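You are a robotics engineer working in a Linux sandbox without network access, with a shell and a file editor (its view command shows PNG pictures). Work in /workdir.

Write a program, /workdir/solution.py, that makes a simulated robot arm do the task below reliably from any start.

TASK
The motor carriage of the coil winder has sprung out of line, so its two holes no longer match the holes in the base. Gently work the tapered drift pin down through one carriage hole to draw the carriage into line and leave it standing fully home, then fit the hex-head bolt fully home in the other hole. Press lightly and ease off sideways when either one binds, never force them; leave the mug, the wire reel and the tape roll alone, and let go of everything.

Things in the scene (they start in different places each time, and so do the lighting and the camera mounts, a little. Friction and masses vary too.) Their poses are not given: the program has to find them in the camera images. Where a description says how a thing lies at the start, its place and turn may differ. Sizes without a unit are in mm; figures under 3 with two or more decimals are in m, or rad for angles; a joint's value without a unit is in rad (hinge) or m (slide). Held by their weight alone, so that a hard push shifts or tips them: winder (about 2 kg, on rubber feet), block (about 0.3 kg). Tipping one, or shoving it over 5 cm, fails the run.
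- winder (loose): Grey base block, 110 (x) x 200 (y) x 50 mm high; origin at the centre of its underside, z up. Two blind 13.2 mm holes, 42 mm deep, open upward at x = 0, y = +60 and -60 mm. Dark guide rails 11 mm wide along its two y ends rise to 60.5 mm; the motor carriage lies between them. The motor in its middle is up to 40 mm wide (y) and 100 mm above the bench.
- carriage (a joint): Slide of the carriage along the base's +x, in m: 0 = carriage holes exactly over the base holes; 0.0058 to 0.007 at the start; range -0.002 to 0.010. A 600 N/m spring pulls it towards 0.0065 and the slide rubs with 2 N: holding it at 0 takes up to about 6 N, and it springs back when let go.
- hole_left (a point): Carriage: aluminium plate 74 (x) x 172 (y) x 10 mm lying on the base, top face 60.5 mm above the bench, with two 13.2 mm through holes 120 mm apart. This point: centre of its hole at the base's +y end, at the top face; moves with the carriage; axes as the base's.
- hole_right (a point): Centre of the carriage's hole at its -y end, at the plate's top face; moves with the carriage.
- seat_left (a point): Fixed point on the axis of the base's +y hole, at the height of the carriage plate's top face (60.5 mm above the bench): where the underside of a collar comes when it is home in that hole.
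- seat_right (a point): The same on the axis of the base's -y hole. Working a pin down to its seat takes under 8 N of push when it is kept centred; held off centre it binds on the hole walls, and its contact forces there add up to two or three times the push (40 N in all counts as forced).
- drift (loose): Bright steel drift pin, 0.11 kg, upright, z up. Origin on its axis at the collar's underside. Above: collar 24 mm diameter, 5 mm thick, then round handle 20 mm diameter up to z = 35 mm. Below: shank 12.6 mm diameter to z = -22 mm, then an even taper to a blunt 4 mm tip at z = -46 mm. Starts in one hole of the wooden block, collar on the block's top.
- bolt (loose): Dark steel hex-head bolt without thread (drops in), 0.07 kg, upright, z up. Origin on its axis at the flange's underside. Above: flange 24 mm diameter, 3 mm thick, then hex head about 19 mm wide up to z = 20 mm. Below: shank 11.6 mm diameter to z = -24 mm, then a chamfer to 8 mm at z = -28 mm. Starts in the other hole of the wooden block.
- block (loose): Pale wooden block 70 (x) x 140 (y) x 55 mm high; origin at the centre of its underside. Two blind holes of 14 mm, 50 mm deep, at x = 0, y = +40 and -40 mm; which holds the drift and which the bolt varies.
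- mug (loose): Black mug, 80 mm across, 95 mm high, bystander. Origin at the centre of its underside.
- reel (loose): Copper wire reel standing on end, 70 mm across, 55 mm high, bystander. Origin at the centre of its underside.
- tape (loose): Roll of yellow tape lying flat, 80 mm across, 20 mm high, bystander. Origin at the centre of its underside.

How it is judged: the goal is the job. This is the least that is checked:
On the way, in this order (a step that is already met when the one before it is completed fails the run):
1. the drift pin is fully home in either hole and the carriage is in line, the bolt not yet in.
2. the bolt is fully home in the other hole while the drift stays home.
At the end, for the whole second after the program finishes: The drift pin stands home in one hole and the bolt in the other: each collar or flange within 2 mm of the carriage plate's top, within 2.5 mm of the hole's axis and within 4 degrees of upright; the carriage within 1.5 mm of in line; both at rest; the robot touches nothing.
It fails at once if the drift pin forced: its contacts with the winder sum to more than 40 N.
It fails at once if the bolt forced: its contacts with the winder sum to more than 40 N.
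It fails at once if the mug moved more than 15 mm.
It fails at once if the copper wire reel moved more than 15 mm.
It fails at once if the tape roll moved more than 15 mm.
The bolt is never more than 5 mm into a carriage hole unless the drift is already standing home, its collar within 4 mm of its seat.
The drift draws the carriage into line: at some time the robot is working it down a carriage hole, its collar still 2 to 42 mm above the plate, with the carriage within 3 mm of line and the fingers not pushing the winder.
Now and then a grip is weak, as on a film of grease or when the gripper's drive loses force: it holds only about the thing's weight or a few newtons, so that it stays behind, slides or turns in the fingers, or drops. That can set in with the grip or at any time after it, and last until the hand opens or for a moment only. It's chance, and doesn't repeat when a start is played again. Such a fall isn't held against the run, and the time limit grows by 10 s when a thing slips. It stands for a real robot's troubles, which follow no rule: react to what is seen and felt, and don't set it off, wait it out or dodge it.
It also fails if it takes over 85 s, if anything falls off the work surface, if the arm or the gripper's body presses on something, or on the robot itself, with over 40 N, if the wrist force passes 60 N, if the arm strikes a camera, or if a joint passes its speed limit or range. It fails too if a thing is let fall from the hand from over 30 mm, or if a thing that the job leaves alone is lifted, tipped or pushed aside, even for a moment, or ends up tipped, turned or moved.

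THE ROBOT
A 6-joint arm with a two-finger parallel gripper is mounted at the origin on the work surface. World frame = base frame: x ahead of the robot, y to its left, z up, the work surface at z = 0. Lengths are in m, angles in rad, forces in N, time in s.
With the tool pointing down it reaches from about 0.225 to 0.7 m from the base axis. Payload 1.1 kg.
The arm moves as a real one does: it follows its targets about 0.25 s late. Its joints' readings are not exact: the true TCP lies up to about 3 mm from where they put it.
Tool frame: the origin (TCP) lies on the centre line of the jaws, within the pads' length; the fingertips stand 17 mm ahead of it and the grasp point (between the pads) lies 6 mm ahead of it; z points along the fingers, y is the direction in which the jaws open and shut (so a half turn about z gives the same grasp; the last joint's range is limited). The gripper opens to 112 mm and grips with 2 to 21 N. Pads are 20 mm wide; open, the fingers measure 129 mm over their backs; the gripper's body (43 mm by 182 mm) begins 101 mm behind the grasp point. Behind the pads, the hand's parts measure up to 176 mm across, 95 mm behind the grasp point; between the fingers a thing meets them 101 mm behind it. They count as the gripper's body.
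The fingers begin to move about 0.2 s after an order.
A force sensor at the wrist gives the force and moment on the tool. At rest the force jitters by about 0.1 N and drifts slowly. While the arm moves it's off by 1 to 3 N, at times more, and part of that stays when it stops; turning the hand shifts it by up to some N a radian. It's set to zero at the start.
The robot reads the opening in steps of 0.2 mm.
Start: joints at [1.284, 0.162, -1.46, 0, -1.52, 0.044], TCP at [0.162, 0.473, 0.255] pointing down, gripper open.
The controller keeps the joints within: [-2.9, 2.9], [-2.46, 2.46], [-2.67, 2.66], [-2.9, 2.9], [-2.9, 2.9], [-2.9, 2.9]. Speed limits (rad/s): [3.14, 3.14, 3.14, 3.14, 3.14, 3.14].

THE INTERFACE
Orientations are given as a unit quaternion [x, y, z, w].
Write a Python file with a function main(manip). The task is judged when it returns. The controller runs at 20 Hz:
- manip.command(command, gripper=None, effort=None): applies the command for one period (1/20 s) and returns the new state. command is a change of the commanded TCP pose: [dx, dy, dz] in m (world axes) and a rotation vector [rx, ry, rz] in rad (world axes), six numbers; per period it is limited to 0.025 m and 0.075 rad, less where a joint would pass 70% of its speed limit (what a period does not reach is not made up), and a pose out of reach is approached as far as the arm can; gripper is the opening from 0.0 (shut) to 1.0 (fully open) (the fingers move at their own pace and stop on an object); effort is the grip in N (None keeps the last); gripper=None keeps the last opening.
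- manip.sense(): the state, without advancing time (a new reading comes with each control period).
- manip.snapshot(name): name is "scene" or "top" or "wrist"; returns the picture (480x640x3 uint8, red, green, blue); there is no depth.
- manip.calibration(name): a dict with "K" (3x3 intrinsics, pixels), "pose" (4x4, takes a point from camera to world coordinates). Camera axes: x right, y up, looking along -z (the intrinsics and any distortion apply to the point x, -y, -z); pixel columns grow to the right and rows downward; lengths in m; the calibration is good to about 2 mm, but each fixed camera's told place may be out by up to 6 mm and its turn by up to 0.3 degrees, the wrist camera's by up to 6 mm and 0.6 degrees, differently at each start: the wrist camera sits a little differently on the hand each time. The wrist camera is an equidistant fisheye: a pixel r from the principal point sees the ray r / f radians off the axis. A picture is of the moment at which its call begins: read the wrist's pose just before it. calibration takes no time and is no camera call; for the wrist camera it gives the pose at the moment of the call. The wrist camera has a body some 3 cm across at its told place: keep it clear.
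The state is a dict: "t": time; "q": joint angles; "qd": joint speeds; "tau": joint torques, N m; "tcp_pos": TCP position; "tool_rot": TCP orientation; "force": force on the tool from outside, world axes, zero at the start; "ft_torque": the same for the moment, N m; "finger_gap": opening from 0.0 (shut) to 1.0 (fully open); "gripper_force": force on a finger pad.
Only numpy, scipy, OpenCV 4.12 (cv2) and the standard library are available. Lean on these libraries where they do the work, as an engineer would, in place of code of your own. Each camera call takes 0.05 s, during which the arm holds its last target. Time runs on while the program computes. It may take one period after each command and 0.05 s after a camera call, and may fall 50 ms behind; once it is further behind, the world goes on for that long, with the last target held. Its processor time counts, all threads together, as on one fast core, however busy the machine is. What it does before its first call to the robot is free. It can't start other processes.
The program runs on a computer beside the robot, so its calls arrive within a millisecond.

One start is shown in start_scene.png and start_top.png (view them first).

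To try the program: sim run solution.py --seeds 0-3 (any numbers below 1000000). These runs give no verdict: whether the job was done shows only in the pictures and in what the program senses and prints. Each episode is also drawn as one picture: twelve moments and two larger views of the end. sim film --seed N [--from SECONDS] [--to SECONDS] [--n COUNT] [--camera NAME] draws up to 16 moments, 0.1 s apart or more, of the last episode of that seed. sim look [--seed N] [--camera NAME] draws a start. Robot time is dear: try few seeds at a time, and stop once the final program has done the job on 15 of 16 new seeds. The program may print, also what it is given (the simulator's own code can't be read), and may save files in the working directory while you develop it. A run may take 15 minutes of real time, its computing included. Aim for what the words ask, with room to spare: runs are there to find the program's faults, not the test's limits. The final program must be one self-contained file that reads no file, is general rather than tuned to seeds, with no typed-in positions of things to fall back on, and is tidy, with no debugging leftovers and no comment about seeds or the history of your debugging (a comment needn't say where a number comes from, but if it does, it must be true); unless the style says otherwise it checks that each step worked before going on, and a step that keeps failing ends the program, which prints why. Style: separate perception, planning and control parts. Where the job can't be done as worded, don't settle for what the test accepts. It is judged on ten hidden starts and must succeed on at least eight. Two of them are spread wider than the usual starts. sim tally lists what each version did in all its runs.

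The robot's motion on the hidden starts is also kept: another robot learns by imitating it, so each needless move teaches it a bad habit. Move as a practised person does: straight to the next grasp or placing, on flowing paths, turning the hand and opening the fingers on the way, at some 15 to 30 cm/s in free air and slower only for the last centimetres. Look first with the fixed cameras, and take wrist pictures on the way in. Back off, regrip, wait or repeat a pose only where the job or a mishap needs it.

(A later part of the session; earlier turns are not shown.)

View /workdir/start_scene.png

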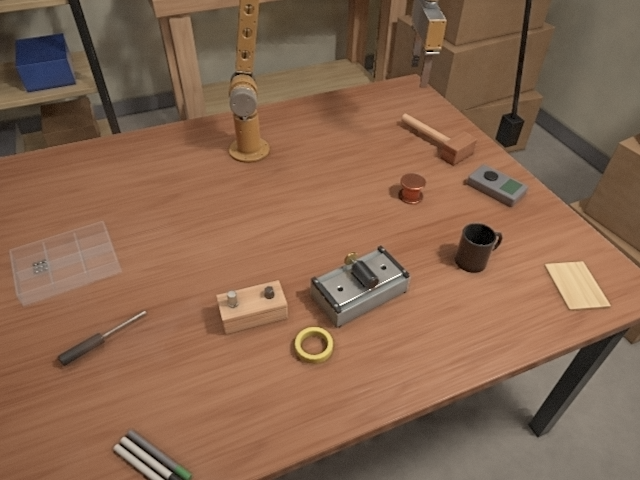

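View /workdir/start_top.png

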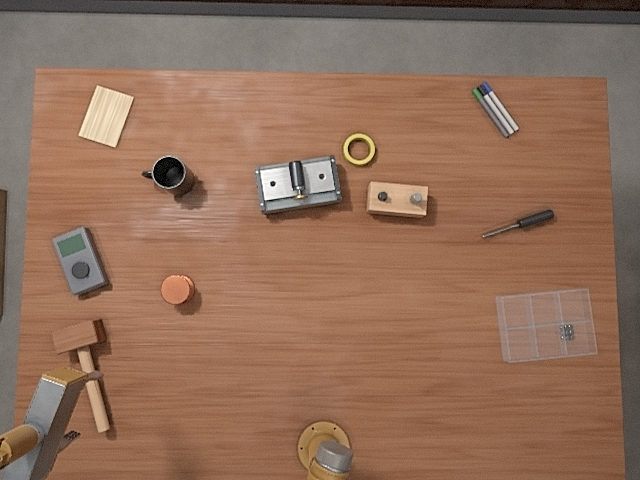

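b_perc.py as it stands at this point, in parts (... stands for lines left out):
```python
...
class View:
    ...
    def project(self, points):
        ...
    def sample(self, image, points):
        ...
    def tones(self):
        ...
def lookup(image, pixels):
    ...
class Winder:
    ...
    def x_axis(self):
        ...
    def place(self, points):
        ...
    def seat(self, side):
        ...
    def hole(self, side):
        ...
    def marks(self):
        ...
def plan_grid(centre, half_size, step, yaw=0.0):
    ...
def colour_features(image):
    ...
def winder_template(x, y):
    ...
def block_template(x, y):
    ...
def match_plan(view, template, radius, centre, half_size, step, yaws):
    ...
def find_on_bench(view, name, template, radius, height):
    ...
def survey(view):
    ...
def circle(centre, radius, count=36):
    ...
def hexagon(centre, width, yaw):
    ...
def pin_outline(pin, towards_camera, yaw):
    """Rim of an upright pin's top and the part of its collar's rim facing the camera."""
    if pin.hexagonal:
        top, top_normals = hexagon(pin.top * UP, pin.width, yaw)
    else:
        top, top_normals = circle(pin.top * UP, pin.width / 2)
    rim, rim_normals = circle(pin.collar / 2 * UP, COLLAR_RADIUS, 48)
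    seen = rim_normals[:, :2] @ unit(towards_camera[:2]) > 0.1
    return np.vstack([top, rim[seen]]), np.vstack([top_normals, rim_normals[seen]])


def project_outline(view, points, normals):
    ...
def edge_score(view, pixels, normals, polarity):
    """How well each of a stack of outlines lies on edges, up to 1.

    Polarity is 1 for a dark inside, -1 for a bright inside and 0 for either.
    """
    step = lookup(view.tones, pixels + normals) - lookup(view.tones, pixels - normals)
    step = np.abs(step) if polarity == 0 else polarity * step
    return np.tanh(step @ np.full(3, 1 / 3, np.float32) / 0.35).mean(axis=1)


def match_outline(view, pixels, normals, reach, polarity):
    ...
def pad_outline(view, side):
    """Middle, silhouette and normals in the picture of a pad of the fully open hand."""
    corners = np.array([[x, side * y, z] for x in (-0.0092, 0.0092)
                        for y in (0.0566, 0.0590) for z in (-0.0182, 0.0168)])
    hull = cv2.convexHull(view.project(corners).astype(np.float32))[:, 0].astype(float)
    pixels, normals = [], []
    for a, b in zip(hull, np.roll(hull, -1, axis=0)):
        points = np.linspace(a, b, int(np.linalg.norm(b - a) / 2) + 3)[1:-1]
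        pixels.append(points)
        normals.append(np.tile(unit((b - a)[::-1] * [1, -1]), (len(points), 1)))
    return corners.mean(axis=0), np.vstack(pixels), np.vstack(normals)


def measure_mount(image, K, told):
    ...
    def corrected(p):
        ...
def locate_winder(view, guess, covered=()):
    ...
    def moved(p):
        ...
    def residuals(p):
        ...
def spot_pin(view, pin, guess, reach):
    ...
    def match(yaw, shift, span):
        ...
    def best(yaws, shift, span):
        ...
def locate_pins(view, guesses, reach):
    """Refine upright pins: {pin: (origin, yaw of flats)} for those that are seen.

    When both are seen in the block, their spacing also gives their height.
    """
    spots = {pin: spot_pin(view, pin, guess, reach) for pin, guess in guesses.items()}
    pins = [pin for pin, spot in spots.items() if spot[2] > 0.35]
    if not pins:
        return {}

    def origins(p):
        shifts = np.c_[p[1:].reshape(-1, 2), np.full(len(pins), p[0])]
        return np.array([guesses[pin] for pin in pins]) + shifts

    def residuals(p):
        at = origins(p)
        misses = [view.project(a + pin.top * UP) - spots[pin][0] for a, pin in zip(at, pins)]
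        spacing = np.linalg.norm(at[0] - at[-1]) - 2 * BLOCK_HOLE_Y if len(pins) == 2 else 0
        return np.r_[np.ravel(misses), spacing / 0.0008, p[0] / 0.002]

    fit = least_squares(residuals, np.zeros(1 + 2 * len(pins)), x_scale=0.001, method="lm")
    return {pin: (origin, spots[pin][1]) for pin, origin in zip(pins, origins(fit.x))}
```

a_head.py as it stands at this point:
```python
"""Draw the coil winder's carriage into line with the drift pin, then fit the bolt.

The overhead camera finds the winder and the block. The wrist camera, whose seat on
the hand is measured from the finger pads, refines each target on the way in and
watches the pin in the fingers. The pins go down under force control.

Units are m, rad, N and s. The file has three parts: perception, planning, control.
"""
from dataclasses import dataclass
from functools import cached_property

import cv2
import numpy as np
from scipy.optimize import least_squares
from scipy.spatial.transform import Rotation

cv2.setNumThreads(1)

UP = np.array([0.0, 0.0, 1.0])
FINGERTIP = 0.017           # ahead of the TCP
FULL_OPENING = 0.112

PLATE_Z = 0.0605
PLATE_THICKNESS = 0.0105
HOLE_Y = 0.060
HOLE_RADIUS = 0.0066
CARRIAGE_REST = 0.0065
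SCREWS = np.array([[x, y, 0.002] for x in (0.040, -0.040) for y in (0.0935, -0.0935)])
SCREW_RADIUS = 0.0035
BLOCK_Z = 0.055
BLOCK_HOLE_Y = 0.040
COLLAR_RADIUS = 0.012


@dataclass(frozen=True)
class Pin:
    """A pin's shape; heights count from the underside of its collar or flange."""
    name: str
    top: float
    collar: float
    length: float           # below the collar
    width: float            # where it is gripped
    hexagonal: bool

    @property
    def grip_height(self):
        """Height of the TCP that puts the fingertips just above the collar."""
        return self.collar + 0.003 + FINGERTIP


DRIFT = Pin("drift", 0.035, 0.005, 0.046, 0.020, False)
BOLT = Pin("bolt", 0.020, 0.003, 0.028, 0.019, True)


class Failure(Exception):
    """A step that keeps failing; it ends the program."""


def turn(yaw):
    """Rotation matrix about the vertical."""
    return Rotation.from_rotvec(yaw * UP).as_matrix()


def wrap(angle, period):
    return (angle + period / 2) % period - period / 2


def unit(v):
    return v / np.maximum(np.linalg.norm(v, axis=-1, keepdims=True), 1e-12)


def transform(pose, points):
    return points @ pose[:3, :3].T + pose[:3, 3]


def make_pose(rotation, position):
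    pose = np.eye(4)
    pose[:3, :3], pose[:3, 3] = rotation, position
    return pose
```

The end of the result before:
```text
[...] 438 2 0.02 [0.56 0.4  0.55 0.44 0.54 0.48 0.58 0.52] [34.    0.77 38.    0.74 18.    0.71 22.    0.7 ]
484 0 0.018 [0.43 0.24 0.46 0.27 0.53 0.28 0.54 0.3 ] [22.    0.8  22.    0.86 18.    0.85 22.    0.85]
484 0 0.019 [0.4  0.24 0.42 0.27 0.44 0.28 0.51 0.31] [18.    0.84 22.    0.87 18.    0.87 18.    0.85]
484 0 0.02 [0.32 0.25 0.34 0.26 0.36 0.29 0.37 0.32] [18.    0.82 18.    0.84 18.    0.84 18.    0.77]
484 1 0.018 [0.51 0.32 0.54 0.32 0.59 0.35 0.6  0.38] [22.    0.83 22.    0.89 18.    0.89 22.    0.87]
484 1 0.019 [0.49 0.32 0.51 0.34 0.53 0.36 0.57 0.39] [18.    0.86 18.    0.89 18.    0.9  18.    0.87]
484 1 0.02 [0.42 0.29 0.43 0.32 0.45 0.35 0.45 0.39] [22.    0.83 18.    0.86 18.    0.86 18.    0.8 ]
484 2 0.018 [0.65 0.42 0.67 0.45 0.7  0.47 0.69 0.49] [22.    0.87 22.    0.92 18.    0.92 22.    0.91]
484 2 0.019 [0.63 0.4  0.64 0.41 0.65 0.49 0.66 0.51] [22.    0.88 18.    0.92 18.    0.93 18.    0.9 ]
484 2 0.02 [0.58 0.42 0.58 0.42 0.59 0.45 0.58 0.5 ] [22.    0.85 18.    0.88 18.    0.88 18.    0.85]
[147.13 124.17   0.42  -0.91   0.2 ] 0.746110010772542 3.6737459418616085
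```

```bash
cd /workdir; python3 - <<'E'
s=open('b_perc.py').read()
s=s.replace('''    step = np.abs(step) if polarity == 0 else polarity * step
    return np.tanh(step @ np.full(3, 1 / 3, np.float32) / 0.35).mean(axis=1)
''','''    light, warmth = step @ np.full(3, 1 / 3, np.float32), step[..., 0] - step[..., 2]
    contrast = polarity * light if polarity else np.hypot(light, 1.5 * warmth)
    return np.tanh(contrast / 0.35).mean(axis=1)
''')
s=s.replace("pin.top * UP, pin.width, yaw","pin.top * UP, pin.width - 2 * BEVEL, yaw").replace("pin.top * UP, pin.width / 2)","pin.top * UP, pin.width / 2 - BEVEL)")
s=s.replace("spot[2] > 0.35","spot[2] > 0.42").replace("-0.0182, 0.0168","-0.0177, 0.0168")
s+='''def track_in_hand(view, pin, grip, yaw):
    """The pin's pose in the tool frame, allowing for a slide and a turn between the pads.

    view is posed in the tool frame; grip and yaw are the pin's pose and flats as gripped.
    """
    camera = transform(np.linalg.inv(grip), view.pose[:3, 3])
    points, normals = pin_outline(pin, camera, yaw)
    pixels, normals = project_outline(view, transform(grip, points), normals @ grip[:3, :3].T)
    pivot = transform(grip, (pin.top + pin.grip_height - FINGERTIP) / 2 * UP)
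    slide, tilt = 0.0, 0.0
    for slides, tilts in ((np.arange(-0.005, 0.024, 0.001), np.arange(-0.36, 0.37, 0.03)),
                          (np.arange(-0.001, 0.0011, 0.00025), np.arange(-0.03, 0.031, 0.01))):
        slides, tilts = (a.ravel() for a in np.meshgrid(slide + slides, tilt + tilts))
        swings = Rotation.from_euler("y", tilts[:, None]).as_matrix()
        poses = np.tile(grip, (len(slides), 1, 1))
        poses[:, :3, :3] = swings @ grip[:3, :3]
        poses[:, :3, 3] = pivot + swings @ (grip[:3, 3] - pivot) - slides[:, None] * poses[:, :3, 2]
        outlines = points @ poses[:, :3, :3].transpose(0, 2, 1) + poses[:, None, :3, 3]
        scores = edge_score(view, view.project(outlines), normals, 0)
        best = scores.argmax()
        slide, tilt = slides[best], tilts[best]
    unmoved = edge_score(view, pixels[None], normals, 0)[0]
    print(f"   track slide {slide*1e3:.2f} tilt {np.degrees(tilt):.1f} score {scores[best]:.2f} vs {unmoved:.2f}")  #DBG
    return poses[best] if scores[best] > unmoved + 0.08 else grip


'''
open('b_perc.py','w').write(s)
s=open('a_head.py').read()
s=s.replace("COLLAR_RADIUS = 0.012\n","COLLAR_RADIUS = 0.012\nBEVEL = 0.0008              # of a pin's top edge\n").replace("from dataclasses","from collections import deque\nfrom dataclasses")
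open('a_head.py','w').write(s)
E
cat > c_plan.py <<'E'
# --------------------------------------------------------------------------------------
# Planning
# --------------------------------------------------------------------------------------

PERIOD = 0.05
CRUISE = 0.28
ACCELERATION = 0.7
TURN_RATE = 1.0
CLEAR_HEIGHT = 0.115        # what moves across the bench stays above motor, pins and mug


def hand_down(yaw):
    """Orientation with the fingers pointing down and the jaws moving along yaw."""
    return Rotation.from_matrix(turn(yaw) @ [[0, 1, 0], [1, 0, 0], [0, 0, -1]])


def jaw_yaw(rotation):
    x, y, _ = rotation.apply([0, 1, 0])
    return np.arctan2(y, x)


def nearest(yaw, reference, period):
    """Of the yaws that differ by whole periods, the one nearest to the reference."""
    return reference + wrap(yaw - reference, period)


def at_height(point, z):
    return np.array([point[0], point[1], z])


def rounded(waypoints, radii):
    """A densely sampled path through waypoints, its corners cut by up to their radii."""
    path = [waypoints[0]]
    u = np.linspace(0, 1, 24)[:, None]
    for before, corner, after, (r_in, r_out) in zip(waypoints, waypoints[1:], waypoints[2:], radii):
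        start = corner + unit(before - corner) * min(r_in, np.linalg.norm(path[-1] - corner))
        end = corner + unit(after - corner) * min(r_out, np.linalg.norm(after - corner))
        path.extend((1 - u) ** 2 * start + 2 * u * (1 - u) * corner + u ** 2 * end)
    return np.array(path + [waypoints[-1]])


def arch(start, goal, height, rise):
    """Path that goes straight up by rise, over at height and straight down to goal."""
    height = max(height, goal[2])
    span = np.linalg.norm((goal - start)[:2])
    over, down = at_height(goal, height), (min(0.10, span / 2), height - goal[2])
    if start[2] >= height:
        return rounded([start, over, goal], [down])
    up = (max(height - start[2] - rise, 0.0), min(0.06, span / 2))
    return rounded([start, at_height(start, height), over, goal], [up, down])


def timed(path, first_speed, top_speed, last_speed):
    """One point of the path per control period, within the speed and acceleration limits."""
    along = np.r_[0, np.cumsum(np.linalg.norm(np.diff(path, axis=0), axis=1))]
    length = max(along[-1], 1e-5)
    s, ds = np.linspace(0, length, int(length / 0.002) + 5, retstep=True)
    points = np.column_stack([np.interp(s, along, axis) for axis in path.T])
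    bend = np.linalg.norm(np.gradient(np.gradient(points, ds, axis=0), ds, axis=0), axis=1)
    speed = np.minimum(top_speed, np.sqrt(2 * ACCELERATION / (bend + 1e-6)))
    speed[0], speed[-1] = first_speed, last_speed
    limit = speed ** 2 + 2 * ACCELERATION * np.abs(s[:, None] - s)
    speed = np.sqrt(limit.min(axis=1))
    times = np.r_[0, np.cumsum(2 * ds / (speed[1:] + speed[:-1]))]
    ticks = np.linspace(0, times[-1], max(round(times[-1] / PERIOD), 1) + 1)[1:]
    return np.column_stack([np.interp(ticks, times, axis) for axis in points.T])


def drawing_offset(depth, slide):
    """How far from the base hole's axis, towards the carriage's, the drift's tip is led.

    It enters the carriage's hole, is well inside the base's hole when it gets there
    and is on its axis before the taper ends.
    """
    return np.interp(depth, [0.001, PLATE_THICKNESS - 0.001, 0.028],
                     [0.85 * slide, 0.4 * slide, 0.0])


def spring_allowance(depth):
    """The part of the carriage's pull that the hand is meant to bear at this depth."""
    return np.interp(depth, [0.0, 0.006, 0.022, 0.032], [0.0, 5.0, 5.0, 0.0])


E
cat > d_ctl.py <<'E'
# --------------------------------------------------------------------------------------
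# Control
# --------------------------------------------------------------------------------------

GRIP_FORCE = 20.0
OPENING = 0.046
PUSH = 9.0                  # the descent stops at this axial force
SEATED_PUSH = 4.0
EASE_RATE = 0.0008          # sideways speed per newton of side force
ATTEMPTS = 4


class Slipped(Exception):
    """The pin has left the fingers."""


class Arm:
    """Streams poses to the controller and makes up for its standing error."""

    def __init__(self, manip):
        self.manip = manip
        self.state = manip.sense()
        self.goal, self.goal_rotation = self.position, self.rotation
        self.speed = 0.0
        self.sent = self.position
        self.in_transit = deque([self.sent] * 3, maxlen=3)
        self.lagged = self.sent
        self.error = np.zeros(3)
        self.opening = FULL_OPENING
        self.holding = None

    @property
    def position(self):
        return np.array(self.state["tcp_pos"])

    @property
    def rotation(self):
        return Rotation.from_quat(self.state["tool_rot"])

    @property
    def pose(self):
        return make_pose(self.rotation.as_matrix(), self.position)

    @property
    def force(self):
        return np.array(self.state["force"])

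    @property
    def gap(self):
        return self.state["finger_gap"] * FULL_OPENING

    def step(self, goal=None, rotation=None, free=False):
        """One control period; free says that nothing is touched, so the error can be learnt."""
        goal = self.goal if goal is None else goal
        rotation = self.goal_rotation if rotation is None else rotation
        command = np.r_[goal - self.error - self.sent,
                        (rotation * self.goal_rotation.inv()).as_rotvec()]
        before = self.state["t"]
        self.state = self.manip.command(command, self.opening / FULL_OPENING, GRIP_FORCE)
        for _ in range(round((self.state["t"] - before) / PERIOD) - 1):
            self.advance_lag()
        self.sent = self.sent + command[:3]
        self.advance_lag()
        self.speed = np.linalg.norm(goal - self.goal) / PERIOD
        self.goal, self.goal_rotation = goal, rotation
        if free:
            gain = 0.15 / (1 + np.linalg.norm(self.sent - self.lagged) / 0.008)
            self.error += gain * (self.position - self.lagged - self.error)

    def advance_lag(self):
        """Model of how the arm follows: a delay and a first-order lag."""
        self.in_transit.append(self.sent)
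        self.lagged = self.lagged + 0.29 * (self.in_transit[0] - self.lagged)

    def check_hold(self):
        if self.holding and self.gap < self.holding.width / 2:
            raise Slipped

    def follow(self, path, top_speed=CRUISE, last_speed=0.0, rotation=None, turn_from=0.0):
        """Run along a path, turning the hand over the part of it after turn_from."""
        first = self.goal_rotation
        swing = np.zeros(3) if rotation is None else (rotation * first.inv()).as_rotvec()
        points = timed(path, min(self.speed, top_speed), top_speed, last_speed)
        needed = int(1.5 * np.linalg.norm(swing) / (TURN_RATE * PERIOD) / (1 - turn_from))
        if needed > len(points):
            points = cv2.resize(points, (3, needed), interpolation=cv2.INTER_LINEAR)
        for k, point in enumerate(points, 1):
            u = max(k / len(points) - turn_from, 0.0) / (1 - turn_from)
            self.step(point, Rotation.from_rotvec(swing * u * u * (3 - 2 * u)) * first, free=True)
            self.check_hold()

    def move(self, goal, top_speed=CRUISE, last_speed=0.0, rotation=None):
        self.follow(np.array([self.goal, goal]), top_speed, last_speed, rotation)

    def wait_until(self, done, timeout, free=False):
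        for _ in range(round(timeout / PERIOD)):
            if done():
                return True
            self.step(free=free)
        return done()

    def arrive(self, tolerance):
        self.wait_until(lambda: np.linalg.norm(self.position - self.goal) < tolerance, 1.0, True)

    def close_on(self, pin):
        """Shut the fingers; True if they stop on something of the pin's width."""
        self.opening = 0.0
        gaps = deque([np.inf] * 2, maxlen=2)

        def stopped():
            gaps.append(self.gap)
            return self.gap < pin.width + 0.008 and abs(gaps[0] - gaps[1]) < 0.0005

        self.wait_until(stopped, 1.5)
        self.holding = pin if abs(self.gap - pin.width) < 0.006 else None
        return self.holding is not None

    def release(self):
        self.holding, self.opening = None, OPENING
        self.wait_until(lambda: self.gap > 0.030, 1.0)


class Cameras:
    def __init__(self, manip, arm):
        self.manip, self.arm = manip, arm
        told = manip.calibration("wrist")
        self.K = np.array(told["K"])
        self.mount = measure_mount(manip.snapshot("wrist"), self.K,
                                   np.linalg.inv(arm.pose) @ told["pose"])

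    def fixed(self, name):
        told = self.manip.calibration(name)
        return View(self.manip.snapshot(name), np.array(told["K"]), np.array(told["pose"]), False)

    def wrist(self):
        state = self.manip.sense()
        hand = make_pose(Rotation.from_quat(state["tool_rot"]).as_matrix(), state["tcp_pos"])
        return View(self.manip.snapshot("wrist"), self.K, hand @ self.mount, True)

    def from_hand(self, view):
        """The same wrist picture, posed in the tool frame."""
        return View(view.image, self.K, self.mount, True)


class Job:
    def __init__(self, manip):
        self.arm = Arm(manip)
        self.cameras = Cameras(manip, self.arm)
        self.winder, self.stands = survey(self.cameras.fixed("top"))
        self.flats = {DRIFT: None, BOLT: None}
        near = min((1, -1), key=lambda side: np.linalg.norm(
            self.winder.seat(side) - self.stands[DRIFT]))
        self.side = {DRIFT: near, BOLT: -near}
        self.yaw = nearest(self.winder.yaw, jaw_yaw(self.arm.rotation), np.pi)
        self.grip = self.first_grip = None

    def run(self):
        for pin in (DRIFT, BOLT):
            self.pick(pin)
            self.carry(pin)
            self.insert(pin)
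            self.arm.release()
            del self.stands[pin]
            self.arm.move(self.arm.goal + 0.035 * UP, 0.2, 0.2 if pin is DRIFT else 0)
        self.arm.arrive(0.002)

    def look_at_pins(self, pin, reach):
        seen = locate_pins(self.cameras.wrist(), self.stands, reach)
        for other, (origin, flats) in seen.items():
            print("  ", other.name, (origin * 1e3).round(1), round(np.degrees(flats) % 60))  #DBG
            self.stands[other], self.flats[other] = origin, flats
        return pin in seen

    def grasp_rotation(self, pin):
        """Jaws across the winder, or as near to that as the bolt's flats allow."""
        if pin.hexagonal and self.flats[pin] is not None:
            return hand_down(nearest(self.flats[pin], self.yaw, np.pi / 3))
        return hand_down(self.yaw)

    def pick(self, pin):
        arm = self.arm
        arm.opening = OPENING

        def above(lift):
            return self.stands[pin] + (pin.grip_height + lift) * UP

        arm.follow(arch(arm.goal, above(0.055), CLEAR_HEIGHT + FINGERTIP + 0.025, 0.0),
                   last_speed=0.12, rotation=self.grasp_rotation(pin))
        self.look_at_pins(pin, 25)
        arm.move(above(0.02), 0.12, 0.08)
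        self.look_at_pins(pin, 5)
        arm.move(above(0.0), 0.08)
        arm.arrive(0.002)
        if not arm.close_on(pin):
            raise Failure("no grip")
        view = self.cameras.wrist()
        origin = locate_pins(view, {pin: at_height(arm.position, self.stands[pin][2])}, 6)[pin][0]
        upright = make_pose(turn(jaw_yaw(arm.rotation)), origin)
        self.grip = self.first_grip = np.linalg.inv(arm.pose) @ upright
        print(pin.name, "grip", arm.state["t"], (self.grip[:3, 3] * 1e3).round(2), arm.gap)  #DBG

    def hand_for(self, pin, tip):
        """Hand position and orientation that hold the pin upright with its tip at a point."""
        rotation = hand_down(jaw_yaw(self.arm.goal_rotation))
        lean = rotation.apply(self.grip[:3, 2])
        rotation = Rotation.align_vectors([UP], [lean])[0] * rotation
        return tip - rotation.apply(transform(self.grip, -pin.length * UP)), rotation

    def aim(self, pin, depth):
        """Where the pin's tip belongs at a depth below the plate's top."""
        side = self.side[pin]
        if pin is DRIFT:
            offset = drawing_offset(depth, self.winder.slide)
        else:
            offset = self.winder.slide / 2
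        return self.winder.seat(side) + offset * self.winder.x_axis - depth * UP

    def look_at_work(self, pin):
        view = self.cameras.wrist()
        covered = [self.side[DRIFT]] if pin is BOLT else []
        winder = locate_winder(view, self.winder, covered)
        if winder: print("   winder", (winder.centre * 1e3).round(2), round(winder.yaw, 4), round(winder.slide * 1e3, 2))  #DBG
        self.winder = winder or self.winder
        self.grip = track_in_hand(self.cameras.from_hand(view), pin, self.first_grip, 0.0)
        return winder is not None

    def carry(self, pin):
        arm = self.arm
        goal, _ = self.hand_for(pin, self.aim(pin, -0.030))
        height = goal[2] + CLEAR_HEIGHT + 0.01 - (PLATE_Z + 0.030)
        arm.follow(arch(arm.goal, goal, height, pin.length + 0.02), last_speed=0.07)
        self.look_at_work(pin)
        goal, rotation = self.hand_for(pin, self.aim(pin, -0.010))
        arm.move(goal, 0.07, 0.03, rotation)
        self.look_at_work(pin)
        goal, rotation = self.hand_for(pin, self.aim(pin, -0.003))
        arm.move(goal, 0.03, 0.012, rotation)

    def insert(self, pin):
        arm = self.arm
        tare = arm.force
        ease = np.zeros(3)
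        led = -0.003
        depths = deque(maxlen=5)
        for _ in range(round(12 / PERIOD)):
            depth = self.winder.centre[2] - transform(arm.pose @ self.grip, -pin.length * UP)[2]
            depths.append(depth)
            if depth < -0.001:
                tare = tare + 0.3 * (arm.force - tare)
            force = arm.force - tare
            side_force = force * [1, 1, 0]
            if pin is DRIFT:
                x_axis = self.winder.x_axis
                side_force -= x_axis * np.clip(force @ x_axis, 0, spring_allowance(depth))
            ease += EASE_RATE * PERIOD * unit(side_force) * max(np.linalg.norm(side_force) - 1.0, 0)
            speed = np.interp(led, [0.012, 0.016, pin.length - 0.005, pin.length - 0.001],
                              [0.012, 0.018, 0.018, 0.005])
            led += PERIOD * speed * np.clip(1 - force[2] / PUSH, -1, 1)
            print("    %.2f d %.2f led %.2f" % (arm.state["t"], depth * 1e3, led * 1e3), (force @ turn(self.winder.yaw)).round(1), (ease @ turn(self.winder.yaw) * 1e3).round(2)[:2], round(arm.gap * 1e3, 1))  #DBG2
            if depth > pin.length - 0.0015 and force[2] > SEATED_PUSH and depth - depths[0] < 0.0003:
                return True
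            arm.step(self.hand_for(pin, self.aim(pin, led) + ease)[0], free=depth < -0.001)
            arm.check_hold()
        return False


def main(manip):
    try:
        Job(manip).run()
    except Failure as failure:
        print(f"Stopped: {failure}.")
    else:
        print("Done: the drift and the bolt are home.")
E
cat > e_dev.py <<'E'

_main=main
def main(m):
    import pickle,time,traceback
    np.set_printoptions(suppress=True,linewidth=170)
    L=[];P=[]
    class W:
        sense=staticmethod(m.sense); calibration=staticmethod(m.calibration)
        def command(s,c,g=None,e=None):
            r=m.command(c,g,e); L.append((np.array(c),g,r)); return r
        def snapshot(s,n):
            st=m.sense(); c=m.calibration(n); im=m.snapshot(n); P.append((n,st,c,im)); return im
    try: _main(W())
    except Exception: traceback.print_exc(file=__import__('sys').stdout)
    fn="data/r_%d.pkl"%(int(time.time()*1000)%10**8); pickle.dump((L,P),open(fn,"wb")); print(fn)
E
cat > build.sh <<'E'
cat a_head.py b_perc.py c_plan.py d_ctl.py > all.py
grep -v '#DBG' all.py > solution.py
cat all.py e_dev.py > dev2.py
grep -v '#DBG2' dev2.py > dev.py
E
sh build.sh; sim run dev2.py --seeds 2
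```

```text
seed 2: ran (22.75 s)
  peaks (forces smoothed over 0.04 s; joint_speed as a share of its limit): {'wrist_N': 6.52, 'joint_speed': 0.24}
  printed:
       bolt [ 481.9 -201.5   55.2] 18
       drift [ 495.8 -122.6   55.2] 0
       bolt [ 481.1 -200.9   55.3] 18
       drift [ 495.  -122.1   55.3] 0
    drift grip 4.65 [ 0.31 -0.05 23.42] 0.019668243727598567
       winder [476.93 153.33  61.6 ] 6.0218 6.56
       track slide -0.25 tilt -0.6 score 0.64 vs 0.64
       winder [477.08 152.75  61.37] 6.0223 6.37
       track slide -0.25 tilt -0.6 score 0.62 vs 0.61
        6.85 d -10.08 led -2.40 [0. 0. 0.] [0. 0.] 19.7
        6.90 d -8.28 led -1.80 [-0.4 -0.  -0.2] [0. 0.] 19.7
        6.95 d -6.67 led -1.20 [-0.1  0.1 -0.3] [0. 0.] 19.7
        7.00 d -5.29 led -0.60 [ 0.1  0.  -0.1] [0. 0.] 19.7
        7.05 d -4.12 led 0.00 [-0.2 -0.  -0.1] [0. 0.] 19.7
        7.10 d -3.12 led 0.60 [-0.3 -0.1 -0. ] [0. 0.] 19.7
        7.15 d -2.23 led 1.19 [0.1 0.2 0.2] [0. 0.] 19.7
        7.20 d -1.43 led 1.78 [-0.1 -0.2  0. ] [0. 0.] 19.7
        7.25 d -0.70 led 2.38 [-0.6 -0.2 -0.2] [0. 0.] 19.7
        7.30 d -0.02 led 2.98 [-0. -0.  0.] [0. 0.] 19.7
        7.35 d 0.62 led 3.58 [-0.6  0.2 -0.3] [0. 0.] 19.7
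        7.40 d 1.25 led 4.18 [-0.3  0.1 -0.2] [0. 0.] 19.7
        7.45 d 1.86 led 4.78 [-0.  -0.  -0.3] [0. 0.] 19.7
        7.50 d 2.47 led 5.38 [-0.1  0.  -0.2] [0. 0.] 19.7
        7.55 d 3.08 led 5.98 [ 0.  -0.1 -0.1] [0. 0.] 19.7
        7.60 d 3.69 led 6.58 [-0.1 -0.   0.1] [0. 0.] 19.7
        7.65 d 4.29 led 7.18 [-0.2 -0.4 -0.2] [0. 0.] 19.7
        7.70 d 4.90 led 7.78 [-0.   0.2 -0.6] [0. 0.] 19.7
        7.75 d 5.50 led 8.38 [-0.1 -0.1 -0.8] [0. 0.] 19.7
        7.80 d 6.10 led 8.98 [-0.3 -0.  -0.2] [0. 0.] 19.7
        7.85 d 6.71 led 9.58 [-0.3 -0.3 -0.4] [0. 0.] 19.7
        7.90 d 7.30 led 10.18 [-0.5 -0.4 -0.5] [0. 0.] 19.7
        7.95 d 7.91 led 10.78 [-0.2 -0.3 -0.1] [0. 0.] 19.7
        8.00 d 8.51 led 11.37 [ 0.3 -0.2  0.1] [0. 0.] 19.7
        8.05 d 9.11 led 11.97 [0.1 0.1 0.1] [0. 0.] 19.7
        8.10 d 9.68 led 12.52 [ 0.4 -0.1  0.7] [0. 0.] 19.7
        8.15 d 10.29 led 13.16 [ 0.3 -0.1  0.1] [0. 0.] 19.7
        8.20 d 10.88 led 13.84 [0.2 0.  0. ] [0. 0.] 19.7
        8.25 d 11.47 led 14.58 [-0.2  0.1 -0.1] [0. 0.] 19.7
        8.30 d 12.06 led 15.37 [ 0.1  0.4 -0.1] [0. 0.] 19.7
        8.35 d 12.56 led 16.22 [0.4 0.2 0.1] [0. 0.] 19.7
        8.40 d 13.08 led 17.12 [ 0.7  0.2 -0. ] [0. 0.] 19.7
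        8.45 d 13.70 led 18.02 [ 1.3 -0.1 -0.2] [0. 0.] 19.7
        8.50 d 14.38 led 18.92 [ 1.2 -0.  -0.2] [0. 0.] 19.7
        8.55 d 14.98 led 19.77 [0.9 0.  0.5] [0. 0.] 19.7
        8.60 d 15.51 led 20.61 [1.3 0.2 0.6] [0. 0.] 19.7
        8.65 d 16.20 led 21.41 [1.5 0.1 1. ] [0. 0.] 19.7
        8.70 d 17.01 led 22.21 [1.6 0.  1. ] [0. 0.] 19.7
        8.75 d 17.86 led 23.05 [1.9 0.2 0.6] [0. 0.] 19.7
        8.80 d 18.72 led 23.83 [ 2.2 -0.1  1.2] [0. 0.] 19.7
        8.85 d 19.57 led 24.59 [2.1 0.  1.4] [0. 0.] 19.7
        8.90 d 20.42 led 25.37 [2.6 0.4 1.2] [0. 0.] 19.7
        8.95 d 21.25 led 26.17 [2.3 0.2 1. ] [0. 0.] 19.7
        9.00 d 22.06 led 26.92 [2.3 0.3 1.5] [0. 0.] 19.7
        9.05 d 22.86 led 27.65 [2.8 0.  1.7] [0. 0.] 19.7
        9.10 d 23.66 led 28.37 [2.6 0.4 1.8] [0. 0.] 19.7
        9.15 d 24.46 led 29.16 [ 3.3 -0.1  1.1] [0. 0.] 19.7
        9.20 d 25.55 led 30.04 [3.2 0.7 0.2] [0. 0.] 19.7
        9.25 d 26.45 led 30.88 [3.6 0.7 0.6] [0. 0.] 19.7
        9.30 d 27.26 led 31.71 [3.7 0.3 0.7] [0.02 0.  ] 19.7
        9.35 d 28.07 led 32.49 [4.  0.7 1.2] [0.06 0.02] 19.7
        9.40 d 28.89 led 33.28 [3.6 0.6 1.2] [0.1  0.03] 19.7
        9.45 d 29.72 led 34.08 [3.7 0.3 1. ] [0.17 0.04] 19.7
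        9.50 d 30.55 led 34.90 [3.9 0.  0.8] [0.25 0.04] 19.7
        9.55 d 31.39 led 35.70 [3.7 0.2 1. ] [0.35 0.05] 19.7
        9.60 d 32.23 led 36.49 [ 3.9 -0.3  1. ] [0.47 0.04] 19.7
        9.65 d 33.08 led 37.23 [ 4.  -0.1  1.6] [0.59 0.04] 19.7
        9.70 d 33.93 led 37.97 [3.8 0.  1.6] [0.7  0.04] 19.7
        9.75 d 34.78 led 38.71 [ 3.5 -0.   1.6] [0.8  0.04] 19.7
        9.80 d 35.74 led 39.51 [ 3.4 -0.1  1. ] [0.89 0.03] 19.7
        9.85 d 36.65 led 40.32 [3.2 0.1 0.9] [0.98 0.04] 19.7
        9.90 d 37.46 led 41.13 [ 3.1 -0.1  0.9] [1.06 0.03] 19.7
        9.95 d 38.27 led 41.93 [ 2.9 -0.1  0.8] [1.14 0.03] 19.7
        10.00 d 39.07 led 42.56 [ 2.6 -0.2  1.5] [1.2  0.03] 19.7
        10.05 d 39.88 led 43.09 [ 2.8 -0.2  1.6] [1.28 0.02] 19.7
        10.10 d 40.68 led 43.60 [ 2.7 -0.3  0.7] [1.35 0.01] 19.7
        10.15 d 41.45 led 44.03 [ 2.5 -0.5  0.8] [1.41 0.  ] 19.7
        10.20 d 42.17 led 44.38 [ 2.2 -0.8  1.3] [ 1.46 -0.02] 19.7
        10.25 d 42.83 led 44.69 [ 2.3 -1.1  1.1] [ 1.51 -0.05] 19.7
        10.30 d 43.44 led 44.96 [ 2.3 -0.8  0.9] [ 1.57 -0.07] 19.7
        10.35 d 43.99 led 45.19 [ 1.7 -0.8  1. ] [ 1.6  -0.08] 19.7
        10.40 d 44.48 led 45.41 [ 1.4 -0.9  1.2] [ 1.62 -0.09] 19.7
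        10.45 d 44.91 led 45.62 [ 1.5 -0.9  1.2] [ 1.65 -0.11] 19.7
        10.50 d 45.31 led 45.84 [ 1.1 -1.   1.3] [ 1.66 -0.12] 19.7
        10.55 d 45.66 led 46.06 [ 1.  -0.7  1.1] [ 1.67 -0.13] 19.7
        10.60 d 45.99 led 46.28 [ 0.7 -1.   1.2] [ 1.67 -0.13] 19.7
        10.65 d 46.27 led 46.48 [ 0.9 -0.9  1.6] [ 1.68 -0.14] 19.7
        10.70 d 46.28 led 46.67 [ 0.9 -0.6  2.1] [ 1.68 -0.14] 19.7
        10.75 d 46.30 led 46.86 [ 0.7 -0.7  2.3] [ 1.68 -0.14] 19.7
        10.80 d 46.31 led 47.02 [ 0.6 -0.8  3.3] [ 1.68 -0.14] 19.7
        10.85 d 46.32 led 47.17 [ 0.7 -0.9  3.4] [ 1.69 -0.15] 19.7
        10.90 d 46.34 led 47.31 [ 0.7 -0.7  4. ] [ 1.69 -0.15] 19.7
        10.95 d 46.36 led 47.42 [-0.  -1.2  5. ] [ 1.69 -0.16] 19.7
       bolt [ 480.5 -202.1   55.3] 22
       bolt [ 480.3 -201.2   55.3] 22
    bolt grip 14.45 [ 1.07 -0.12 22.49] 0.0184689605734767
       winder [477.97 153.03  61.34] 6.0254 0.77
       track slide -1.00 tilt -2.3 score 0.66 vs 0.60
       winder [477.46 152.6   61.16] 6.0195 0.93
       track slide -0.50 tilt -3.4 score 0.71 vs 0.68
        17.30 d -10.52 led -2.40 [0. 0. 0.] [0. 0.] 18.5
        17.35 d -8.61 led -1.80 [-0.2  0.5 -0.2] [0. 0.] 18.5
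        17.40 d -6.90 led -1.20 [-0.  -0.1 -0.2] [0. 0.] 18.5
        17.45 d -5.44 led -0.60 [ 0.2 -0.  -0.6] [0. 0.] 18.5
        17.50 d -4.21 led 0.00 [ 0.3 -0.3 -0.3] [0. 0.] 18.5
        17.55 d -3.16 led 0.59 [-0.1  0.   0.2] [0. 0.] 18.5
        17.60 d -2.24 led 1.16 [ 0.3 -0.2  0.4] [0. 0.] 18.5
        17.65 d -1.42 led 1.75 [ 0.  -0.2  0.2] [0. 0.] 18.5
        17.70 d -0.68 led 2.35 [-0.  -0.2 -0.4] [0. 0.] 18.5
        17.75 d 0.01 led 2.95 [-0.5 -0.1 -0.6] [0. 0.] 18.5
        17.80 d 0.66 led 3.54 [-0.3 -0.3  0.2] [0. 0.] 18.5
        17.85 d 1.29 led 4.12 [-0.3 -0.1  0.2] [0. 0.] 18.5
        17.90 d 1.90 led 4.72 [-0.6 -0.1  0. ] [0. 0.] 18.5
        17.95 d 2.51 led 5.32 [-0.4 -0.2 -0. ] [0. 0.] 18.5
        18.00 d 3.12 led 5.91 [-0.1 -0.1  0.1] [0. 0.] 18.5
        18.05 d 3.72 led 6.49 [ 0.1 -0.1  0.4] [0. 0.] 18.5
        18.10 d 4.32 led 7.09 [-0.3  0.3  0. ] [0. 0.] 18.5
        18.15 d 4.92 led 7.69 [-0.1  0.1 -0.2] [0. 0.] 18.5
        18.20 d 5.52 led 8.26 [-0.1 -0.   0.4] [0. 0.] 18.5
        18.25 d 6.12 led 8.82 [-0.1  0.4  0.6] [0. 0.] 18.5
        18.30 d 6.71 led 9.39 [-0.3  0.4  0.5] [0. 0.] 18.5
        18.35 d 7.30 led 9.97 [0.2 0.1 0.2] [0. 0.] 18.5
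        18.40 d 7.89 led 10.57 [-0.2  0.2  0. ] [0. 0.] 18.5
        18.45 d 8.47 led 11.16 [-0.2  0.4  0.2] [0. 0.] 18.5
        18.50 d 9.05 led 11.76 [-0.5  0.7 -0.2] [0. 0.] 18.5
        18.55 d 9.63 led 12.36 [-0.5  0.5 -0.5] [0. 0.] 18.5
        18.60 d 10.22 led 12.99 [-0.3  0.2 -0.4] [0. 0.] 18.5
        18.65 d 10.81 led 13.65 [-0.2  0.1  0.1] [0. 0.] 18.5
        18.70 d 11.40 led 14.35 [-0.  -0.4  0.3] [0. 0.] 18.5
        18.75 d 12.00 led 15.13 [-0.1  0.1 -0.1] [0. 0.] 18.5
        18.80 d 12.62 led 15.95 [-0.   0.3  0.2] [0. 0.] 18.5
        18.85 d 13.26 led 16.84 [ 0.1  0.3 -0.1] [0. 0.] 18.5
        18.90 d 13.93 led 17.74 [-0.2  0.3 -0.2] [0. 0.] 18.5
        18.95 d 14.64 led 18.64 [-0.2  0.6 -0.1] [0. 0.] 18.5
        19.00 d 15.40 led 19.54 [-0.3  0.2 -0.4] [0. 0.] 18.5
        19.05 d 16.20 led 20.44 [-0.6 -0.1 -0.3] [0. 0.] 18.5
        19.10 d 17.02 led 21.34 [-0.3 -0.1 -0.1] [0. 0.] 18.5
        19.15 d 17.87 led 22.23 [-0.2 -0.   0.1] [0. 0.] 18.5
        19.20 d 18.73 led 23.13 [-0.5 -0.2  0.1] [0. 0.] 18.5
        19.25 d 19.61 led 23.99 [-0.3 -0.1  0.2] [0. 0.] 18.5
        19.30 d 20.49 led 24.71 [0.  0.1 0.2] [0. 0.] 18.5
        19.35 d 21.37 led 25.33 [-0.2 -0.3  0. ] [0. 0.] 18.5
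        19.40 d 22.24 led 25.86 [-0.1 -0.1 -0. ] [0. 0.] 18.5
        19.45 d 23.08 led 26.29 [-0.   0.2 -0.2] [0. 0.] 18.5
        19.50 d 23.86 led 26.66 [ 0.1  0.1 -0.3] [0. 0.] 18.5
        19.55 d 24.58 led 26.96 [-0.3  0.  -0.2] [0. 0.] 18.5
        19.60 d 25.22 led 27.22 [-0.5 -0.2 -0. ] [0. 0.] 18.5
        19.65 d 25.79 led 27.47 [-0.2 -0.  -0.2] [0. 0.] 18.5
        19.70 d 26.29 led 27.72 [-0.3 -0.2 -0.1] [0. 0.] 18.5
        19.75 d 26.72 led 27.97 [-0.3 -0.1  0. ] [0. 0.] 18.5
        19.80 d 27.10 led 28.21 [-0.3 -0.   0.2] [0. 0.] 18.5
        19.85 d 27.45 led 28.46 [-0.3 -0.4 -0.1] [0. 0.] 18.5
        19.90 d 27.77 led 28.71 [-0.5  0.1 -0.2] [0. 0.] 18.5
        19.95 d 27.89 led 28.96 [0.1 0.1 0.2] [0. 0.] 18.5
        20.00 d 27.92 led 29.19 [-0.1  0.2  0.7] [0. 0.] 18.5
        20.05 d 27.93 led 29.40 [-0.1 -0.1  1.3] [0. 0.] 18.5
        20.10 d 27.95 led 29.60 [-0.2  0.1  1.6] [0. 0.] 18.5
        20.15 d 27.97 led 29.80 [-0.1  0.1  2.1] [0. 0.] 18.5
        20.20 d 27.98 led 29.97 [-0.3  0.2  2.8] [0. 0.] 18.5
        20.25 d 28.00 led 30.11 [-0.3  0.   3.8] [0. 0.] 18.5
        20.30 d 28.03 led 30.24 [-0.8 -0.5  4.6] [0. 0.] 18.5
    Done: the drift and the bolt are home.
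    data/r_18539311.pkl
seed 2 drawn, picture: /workdir/pics/film_12_2.png
1 run
```

View /workdir/pics/film_12_2.png

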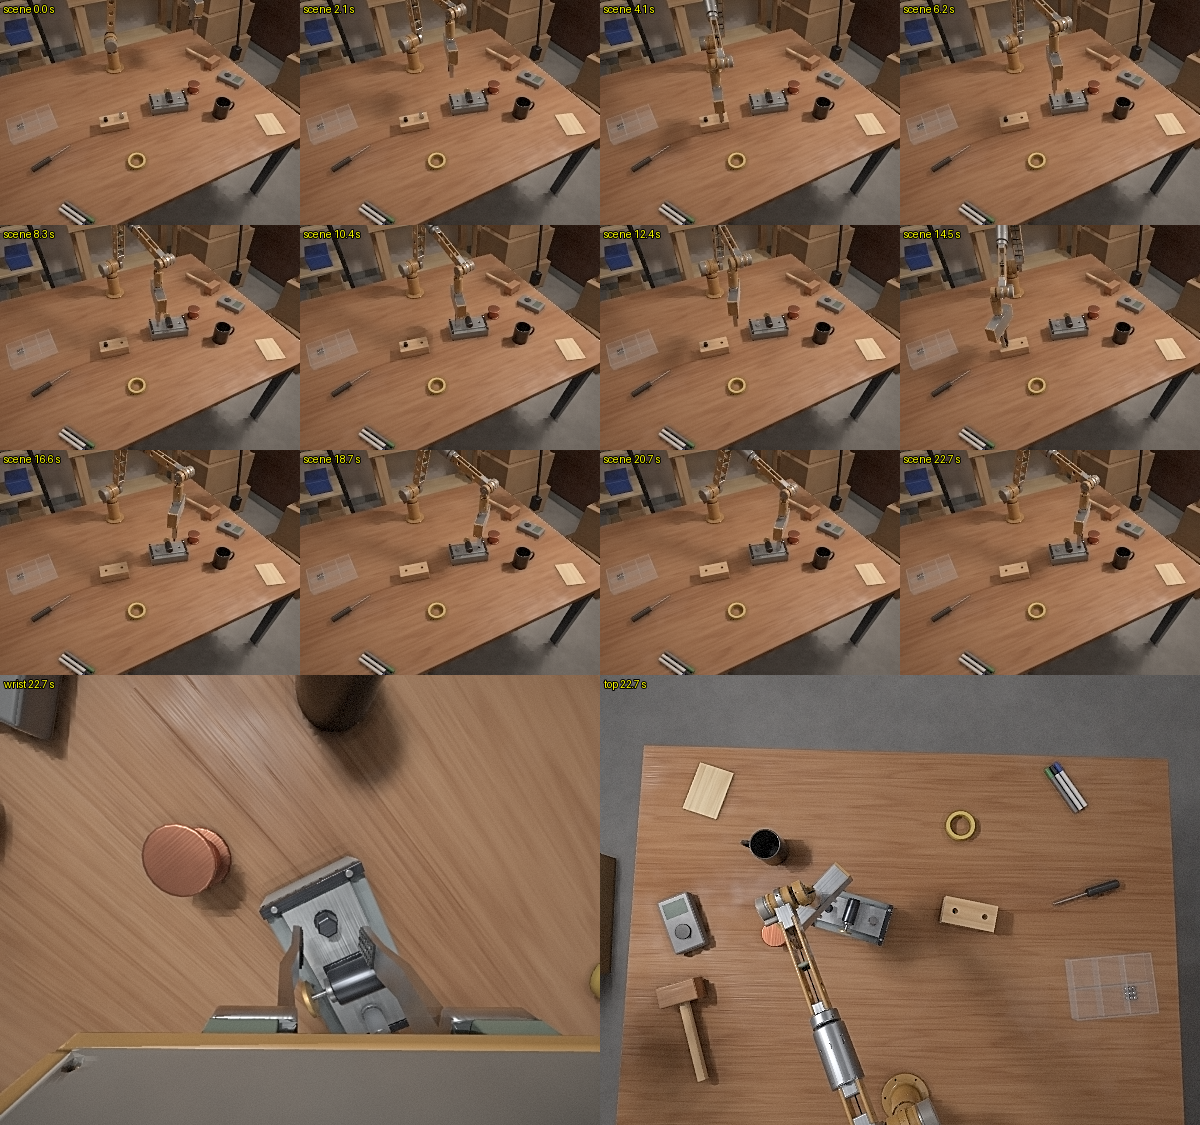

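```bash
cd /workdir; python3 - <<'E'
s=open('d_ctl.py').read()
s=s.replace("""depths[0] < 0.0003:
""","""depths[0] < 0.0003:
                print("   seated %.2f d %.2f" % (arm.state["t"], depth * 1e3), force.round(1), (ease @ turn(self.winder.yaw) * 1e3).round(2)[:2])  #DBG
""")
open('d_ctl.py','w').write(s)
E
sh build.sh; time sim run dev.py --seeds 10-17
```

```text
seed 10: ran (22.49 s, 0.14 s of it while the program computed)
  peaks (forces smoothed over 0.04 s; joint_speed as a share of its limit): {'wrist_N': 6.58, 'joint_speed': 0.31}
  printed:
       bolt [ 431.1 -234.9   54.6] 26
       drift [ 425.9 -314.5   54.6] 0
       bolt [ 431.8 -233.9   55.9] 26
       drift [ 425.8 -314.2   55.9] 0
    drift grip 5.6417 [ 0.44 -0.41 25.15] 0.019668243727598567
       winder [514.18 -11.75  61.32] 6.0683 6.46
       track slide 0.50 tilt 0.6 score 0.66 vs 0.65
       winder [514.18 -11.69  61.45] 6.0678 6.72
       track slide 0.00 tilt 0.0 score 0.68 vs 0.68
       seated 11.84 d 45.82 [ 0.1 -0.   4. ] [2.46 0.07]
       bolt [ 430.3 -233.3   55.9] 26
       bolt [ 430.4 -233.5   55.9] 26
    bolt grip 14.8417 [ 1.31  0.33 22.48] 0.0184689605734767
       winder [514.24 -11.49  60.93] 6.0689 0.94
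       track slide -0.50 tilt -4.0 score 0.66 vs 0.57
       winder [514.42 -11.47  61.22] 6.0694 0.92
       track slide -0.25 tilt -2.3 score 0.73 vs 0.69
       seated 20.09 d 27.41 [-1.7 -0.4  4. ] [-0.07 -0.06]
    Done: the drift and the bolt are home.
    data/r_18589607.pkl
seed 11: ran (33.12 s, 0.07 s of it while the program computed)
  peaks (forces smoothed over 0.04 s; joint_speed as a share of its limit): {'wrist_N': 10.69, 'joint_speed': 0.25}
  printed:
       bolt [ 552.9 -281.5   55.2] 58
       drift [ 582.4 -356.    55.2] 0
       bolt [ 552.4 -280.5   54.8] 46
       drift [ 581.8 -354.8   54.8] 0
    drift grip 5.925 [ 1.03 -0.34 25.63] 0.019668243727598567
       winder [530.96  33.96  57.96] 5.963 6.2
       track slide -2.25 tilt -4.0 score 0.66 vs 0.58
       winder [531.52  32.38  59.64] 5.9663 6.09
       track slide -2.25 tilt -4.0 score 0.65 vs 0.58
       seated 12.57 d 45.41 [ 0.4 -0.9  4.1] [ 1.28 -0.05]
       bolt [ 553.7 -283.8   54.8] 50
       bolt [ 553.3 -280.2   54.8] 50
    bolt grip 15.975 [ 0.57 -0.2  22.35] 0.0184689605734767
       winder [531.78  34.16  58.74] 5.9643 0.85
       track slide -0.25 tilt -2.3 score 0.63 vs 0.59
       track slide -0.75 tilt -0.6 score 0.62 vs 0.59
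    Done: the drift and the bolt are home.
    data/r_18609783.pkl
seed 12: ran (34.4 s, 0.1 s of it while the program computed)
  peaks (forces smoothed over 0.04 s; joint_speed as a share of its limit): {'wrist_N': 10.25, 'joint_speed': 0.24}
  printed:
       bolt [ 576.5 -139.3   55.6] 46
       drift [ 602.1 -215.4   55.6] 0
       bolt [ 576.  -138.7   56.6] 46
       drift [ 602.4 -214.6   56.6] 0
    drift grip 5.65 [-0.18  1.21 25.44] 0.019668243727598567
       winder [617.32 183.11  62.25] 6.0973 6.2
       track slide 0.00 tilt -0.6 score 0.64 vs 0.63
       winder [617.52 183.26  62.28] 6.0971 6.19
       track slide -0.25 tilt -1.7 score 0.63 vs 0.60
       seated 13.55 d 49.74 [-3.6  1.4  5.9] [ 3.39 -0.38]
       bolt [ 576.2 -138.4   56.6] 50
       bolt [ 576.3 -138.6   56.6] 46
    bolt grip 16.9 [ 0.67 -0.56 22.26] 0.0184689605734767
       winder [617.48 183.17  61.51] 6.0961 0.84
       track slide -2.00 tilt 2.3 score 0.66 vs 0.57
       winder [617.89 183.02  61.34] 6.0981 0.84
       track slide -2.00 tilt 2.3 score 0.71 vs 0.63
    Done: the drift and the bolt are home.
    data/r_18616031.pkl
seed 13: ran (24.07 s, 0.07 s of it while the program computed)
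  peaks (forces smoothed over 0.04 s; joint_speed as a share of its limit): {'wrist_N': 6.66, 'joint_speed': 0.25}
  printed:
       bolt [ 602.3 -202.8   54.9] 46
       drift [ 576.  -127.2   54.9] 0
       bolt [ 601.9 -203.3   54.9] 50
       drift [ 575.7 -127.7   54.9] 0
    drift grip 5.2667 [-0.61 -0.64 25.1 ] 0.019668243727598567
       winder [602.03 186.92  61.4 ] -0.1051 5.94
       track slide 0.75 tilt 1.1 score 0.59 vs 0.58
       winder [602.3  186.72  61.26] -0.1047 5.75
       track slide -0.25 tilt -0.6 score 0.57 vs 0.57
       seated 12.07 d 46.45 [-0.7 -1.5  4.2] [ 0.26 -0.21]
       bolt [ 601.2 -203.6   54.9] 50
       bolt [ 600.9 -203.8   54.9] 50
    bolt grip 15.6167 [ 0.56 -0.89 22.27] 0.0184689605734767
       winder [603.12 186.55  59.91] -0.105 0.81
       track slide 0.50 tilt 2.3 score 0.46 vs 0.44
       winder [603.19 186.2   59.91] -0.1052 0.83
       track slide -3.00 tilt 0.6 score 0.52 vs 0.50
       seated 21.37 d 27.14 [-2.4 -0.8  4.7] [-0.13 -0.05]
    Done: the drift and the bolt are home.
    data/r_18592730.pkl
seed 14: stopped at 20.56 s: the force at the wrist passed 60 N (20.56 s, 0.08 s of it while the program computed)
  peaks (forces smoothed over 0.04 s; joint_speed as a share of its limit): {'wrist_N': 60.04, 'joint_speed': 0.33}
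  printed:
       bolt [607.6 -66.5  55.7] 26
       drift [ 605.  -146.7   55.7] 0
       bolt [607.5 -66.8  56.7] 30
       drift [ 605.9 -147.1   56.7] 0
    drift grip 5.4333 [ 0.44 -1.04 25.25] 0.019668243727598567
       winder [649.96 169.65  62.17] 0.4277 6.46
       track slide -1.50 tilt -0.6 score 0.48 vs 0.45
       winder [650.09 169.63  62.08] 0.4278 6.52
       track slide -0.50 tilt 0.6 score 0.52 vs 0.51
       seated 12.03 d 45.46 [-0.6 -0.6  4.4] [ 0.17 -0.04]
       bolt [607.2 -66.8  56.7] 26
       bolt [607.3 -66.5  56.7] 30
    bolt grip 15.1333 [ 0.08 -0.42 22.15] 0.0184689605734767
       winder [650.13 169.72  62.03] 0.427 0.84
       track slide -1.50 tilt 3.4 score 0.34 vs 0.29
       winder [657.2  170.41  56.68] 0.4784 -1.81
       track slide -2.00 tilt 2.9 score 0.48 vs 0.39
seed 15: ran (31.88 s, 0.08 s of it while the program computed)
  peaks (forces smoothed over 0.04 s; joint_speed as a share of its limit): {'wrist_N': 11.01, 'joint_speed': 0.25}
  printed:
       bolt [ 453.  -212.8   55.1] 22
       drift [ 455.7 -132.8   55.1] 0
       bolt [ 453.4 -211.1   55.2] 26
       drift [ 456.1 -131.1   55.2] 0
    drift grip 4.6333 [ 0.98 -0.08 23.59] 0.019668243727598567
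       track slide -2.00 tilt -1.7 score 0.57 vs 0.52
       winder [520.26 167.88  59.9 ] 5.9746 6.56
       track slide -1.50 tilt -1.1 score 0.57 vs 0.55
       seated 10.88 d 44.81 [ 0.  -0.3  5.7] [2.23 1.4 ]
       bolt [ 452.  -212.6   55.2] 22
       bolt [ 452.3 -210.8   55.2] 30
    bolt grip 14.4833 [ 0.9  -0.22 22.33] 0.0184689605734767
       winder [523.06 169.53  60.18] 6.006 0.32
       track slide 0.00 tilt -4.0 score 0.54 vs 0.44
       winder [520.33 168.76  59.19] 5.9751 0.75
       track slide -4.00 tilt 17.8 score 0.44 vs 0.40
    Done: the drift and the bolt are home.
    data/r_18645532.pkl
seed 16: ran (22.49 s, 0.09 s of it while the program computed)
  peaks (forces smoothed over 0.04 s; joint_speed as a share of its limit): {'wrist_N': 7.04, 'joint_speed': 0.31}
  printed:
       bolt [ 387.7 -182.1   54.8] 6
       drift [ 415.  -107.    54.8] 0
       bolt [ 387.5 -182.9   54.6] 10
       drift [ 415.4 -108.    54.6] 0
    drift grip 4.3417 [ 2.27 -0.51 23.79] 0.019668243727598567
       winder [468.12 131.72  60.88] -0.0327 6.44
       track slide -2.25 tilt -2.9 score 0.58 vs 0.55
       winder [468.15 131.89  61.1 ] -0.032 6.48
       track slide -0.50 tilt 1.1 score 0.56 vs 0.55
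       seated 10.89 d 46.62 [-2.3 -0.   6. ] [1.16 0.4 ]
       bolt [ 386.7 -182.    54.6] 22
       bolt [ 386.1 -182.4   54.6] 14
    bolt grip 14.2417 [ 0.81  0.2  22.4 ] 0.0184689605734767
       winder [468.35 131.98  61.65] -0.0322 0.82
       track slide 1.00 tilt -4.0 score 0.44 vs 0.38
       winder [468.38 132.07  61.5 ] -0.0326 0.79
       track slide 1.25 tilt -3.4 score 0.49 vs 0.44
       seated 20.09 d 28.91 [-0.4 -1.1  4.5] [-0.   -0.02]
    Done: the drift and the bolt are home.
    data/r_18642579.pkl
seed 17: ran (22.6 s, 0.1 s of it while the program computed)
  peaks (forces smoothed over 0.04 s; joint_speed as a share of its limit): {'wrist_N': 7.01, 'joint_speed': 0.29}
  printed:
       bolt [487.4 -77.5  54.7] 42
       drift [ 502.6 -155.9   54.7] 0
       bolt [487.8 -77.5  54.8] 38
       drift [ 502.8 -156.2   54.8] 0
    drift grip 5.05 [-0.16 -0.54 24.08] 0.019668243727598567
       winder [552.65 160.28  60.91] -0.0126 5.92
       track slide 1.25 tilt 1.1 score 0.63 vs 0.60
       winder [552.61 160.37  60.59] -0.011 6.24
       track slide -1.25 tilt -2.3 score 0.59 vs 0.57
       seated 11.60 d 45.89 [-1.  -1.2  4.1] [ 1.67 -1.  ]
       bolt [487.2 -77.2  54.8] 42
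       bolt [487.2 -77.2  54.8] 42
    bolt grip 14.65 [ 0.53  0.   22.36] 0.0184689605734767
       winder [553.11 160.29  61.29] -0.0118 1.19
       track slide -1.50 tilt -4.0 score 0.73 vs 0.63
       track slide -0.75 tilt -3.4 score 0.77 vs 0.71
       seated 20.20 d 28.42 [-2.8 -1.2  4.6] [-0.27 -0.14]
    Done: the drift and the bolt are home.
    data/r_18647045.pkl
seed 10 drawn, picture: /workdir/pics/film_20_10.png
seed 11 drawn, picture: /workdir/pics/film_20_11.png
seed 12 drawn, picture: /workdir/pics/film_20_12.png
seed 13 drawn, picture: /workdir/pics/film_20_13.png
seed 14 drawn, picture: /workdir/pics/film_20_14.png
seed 15 drawn, picture: /workdir/pics/film_20_15.png
seed 16 drawn, picture: /workdir/pics/film_20_16.png
seed 17 drawn, picture: /workdir/pics/film_20_17.png
8 run

real	1m36.078s
user	0m0.022s
sys	0m0.013s
```

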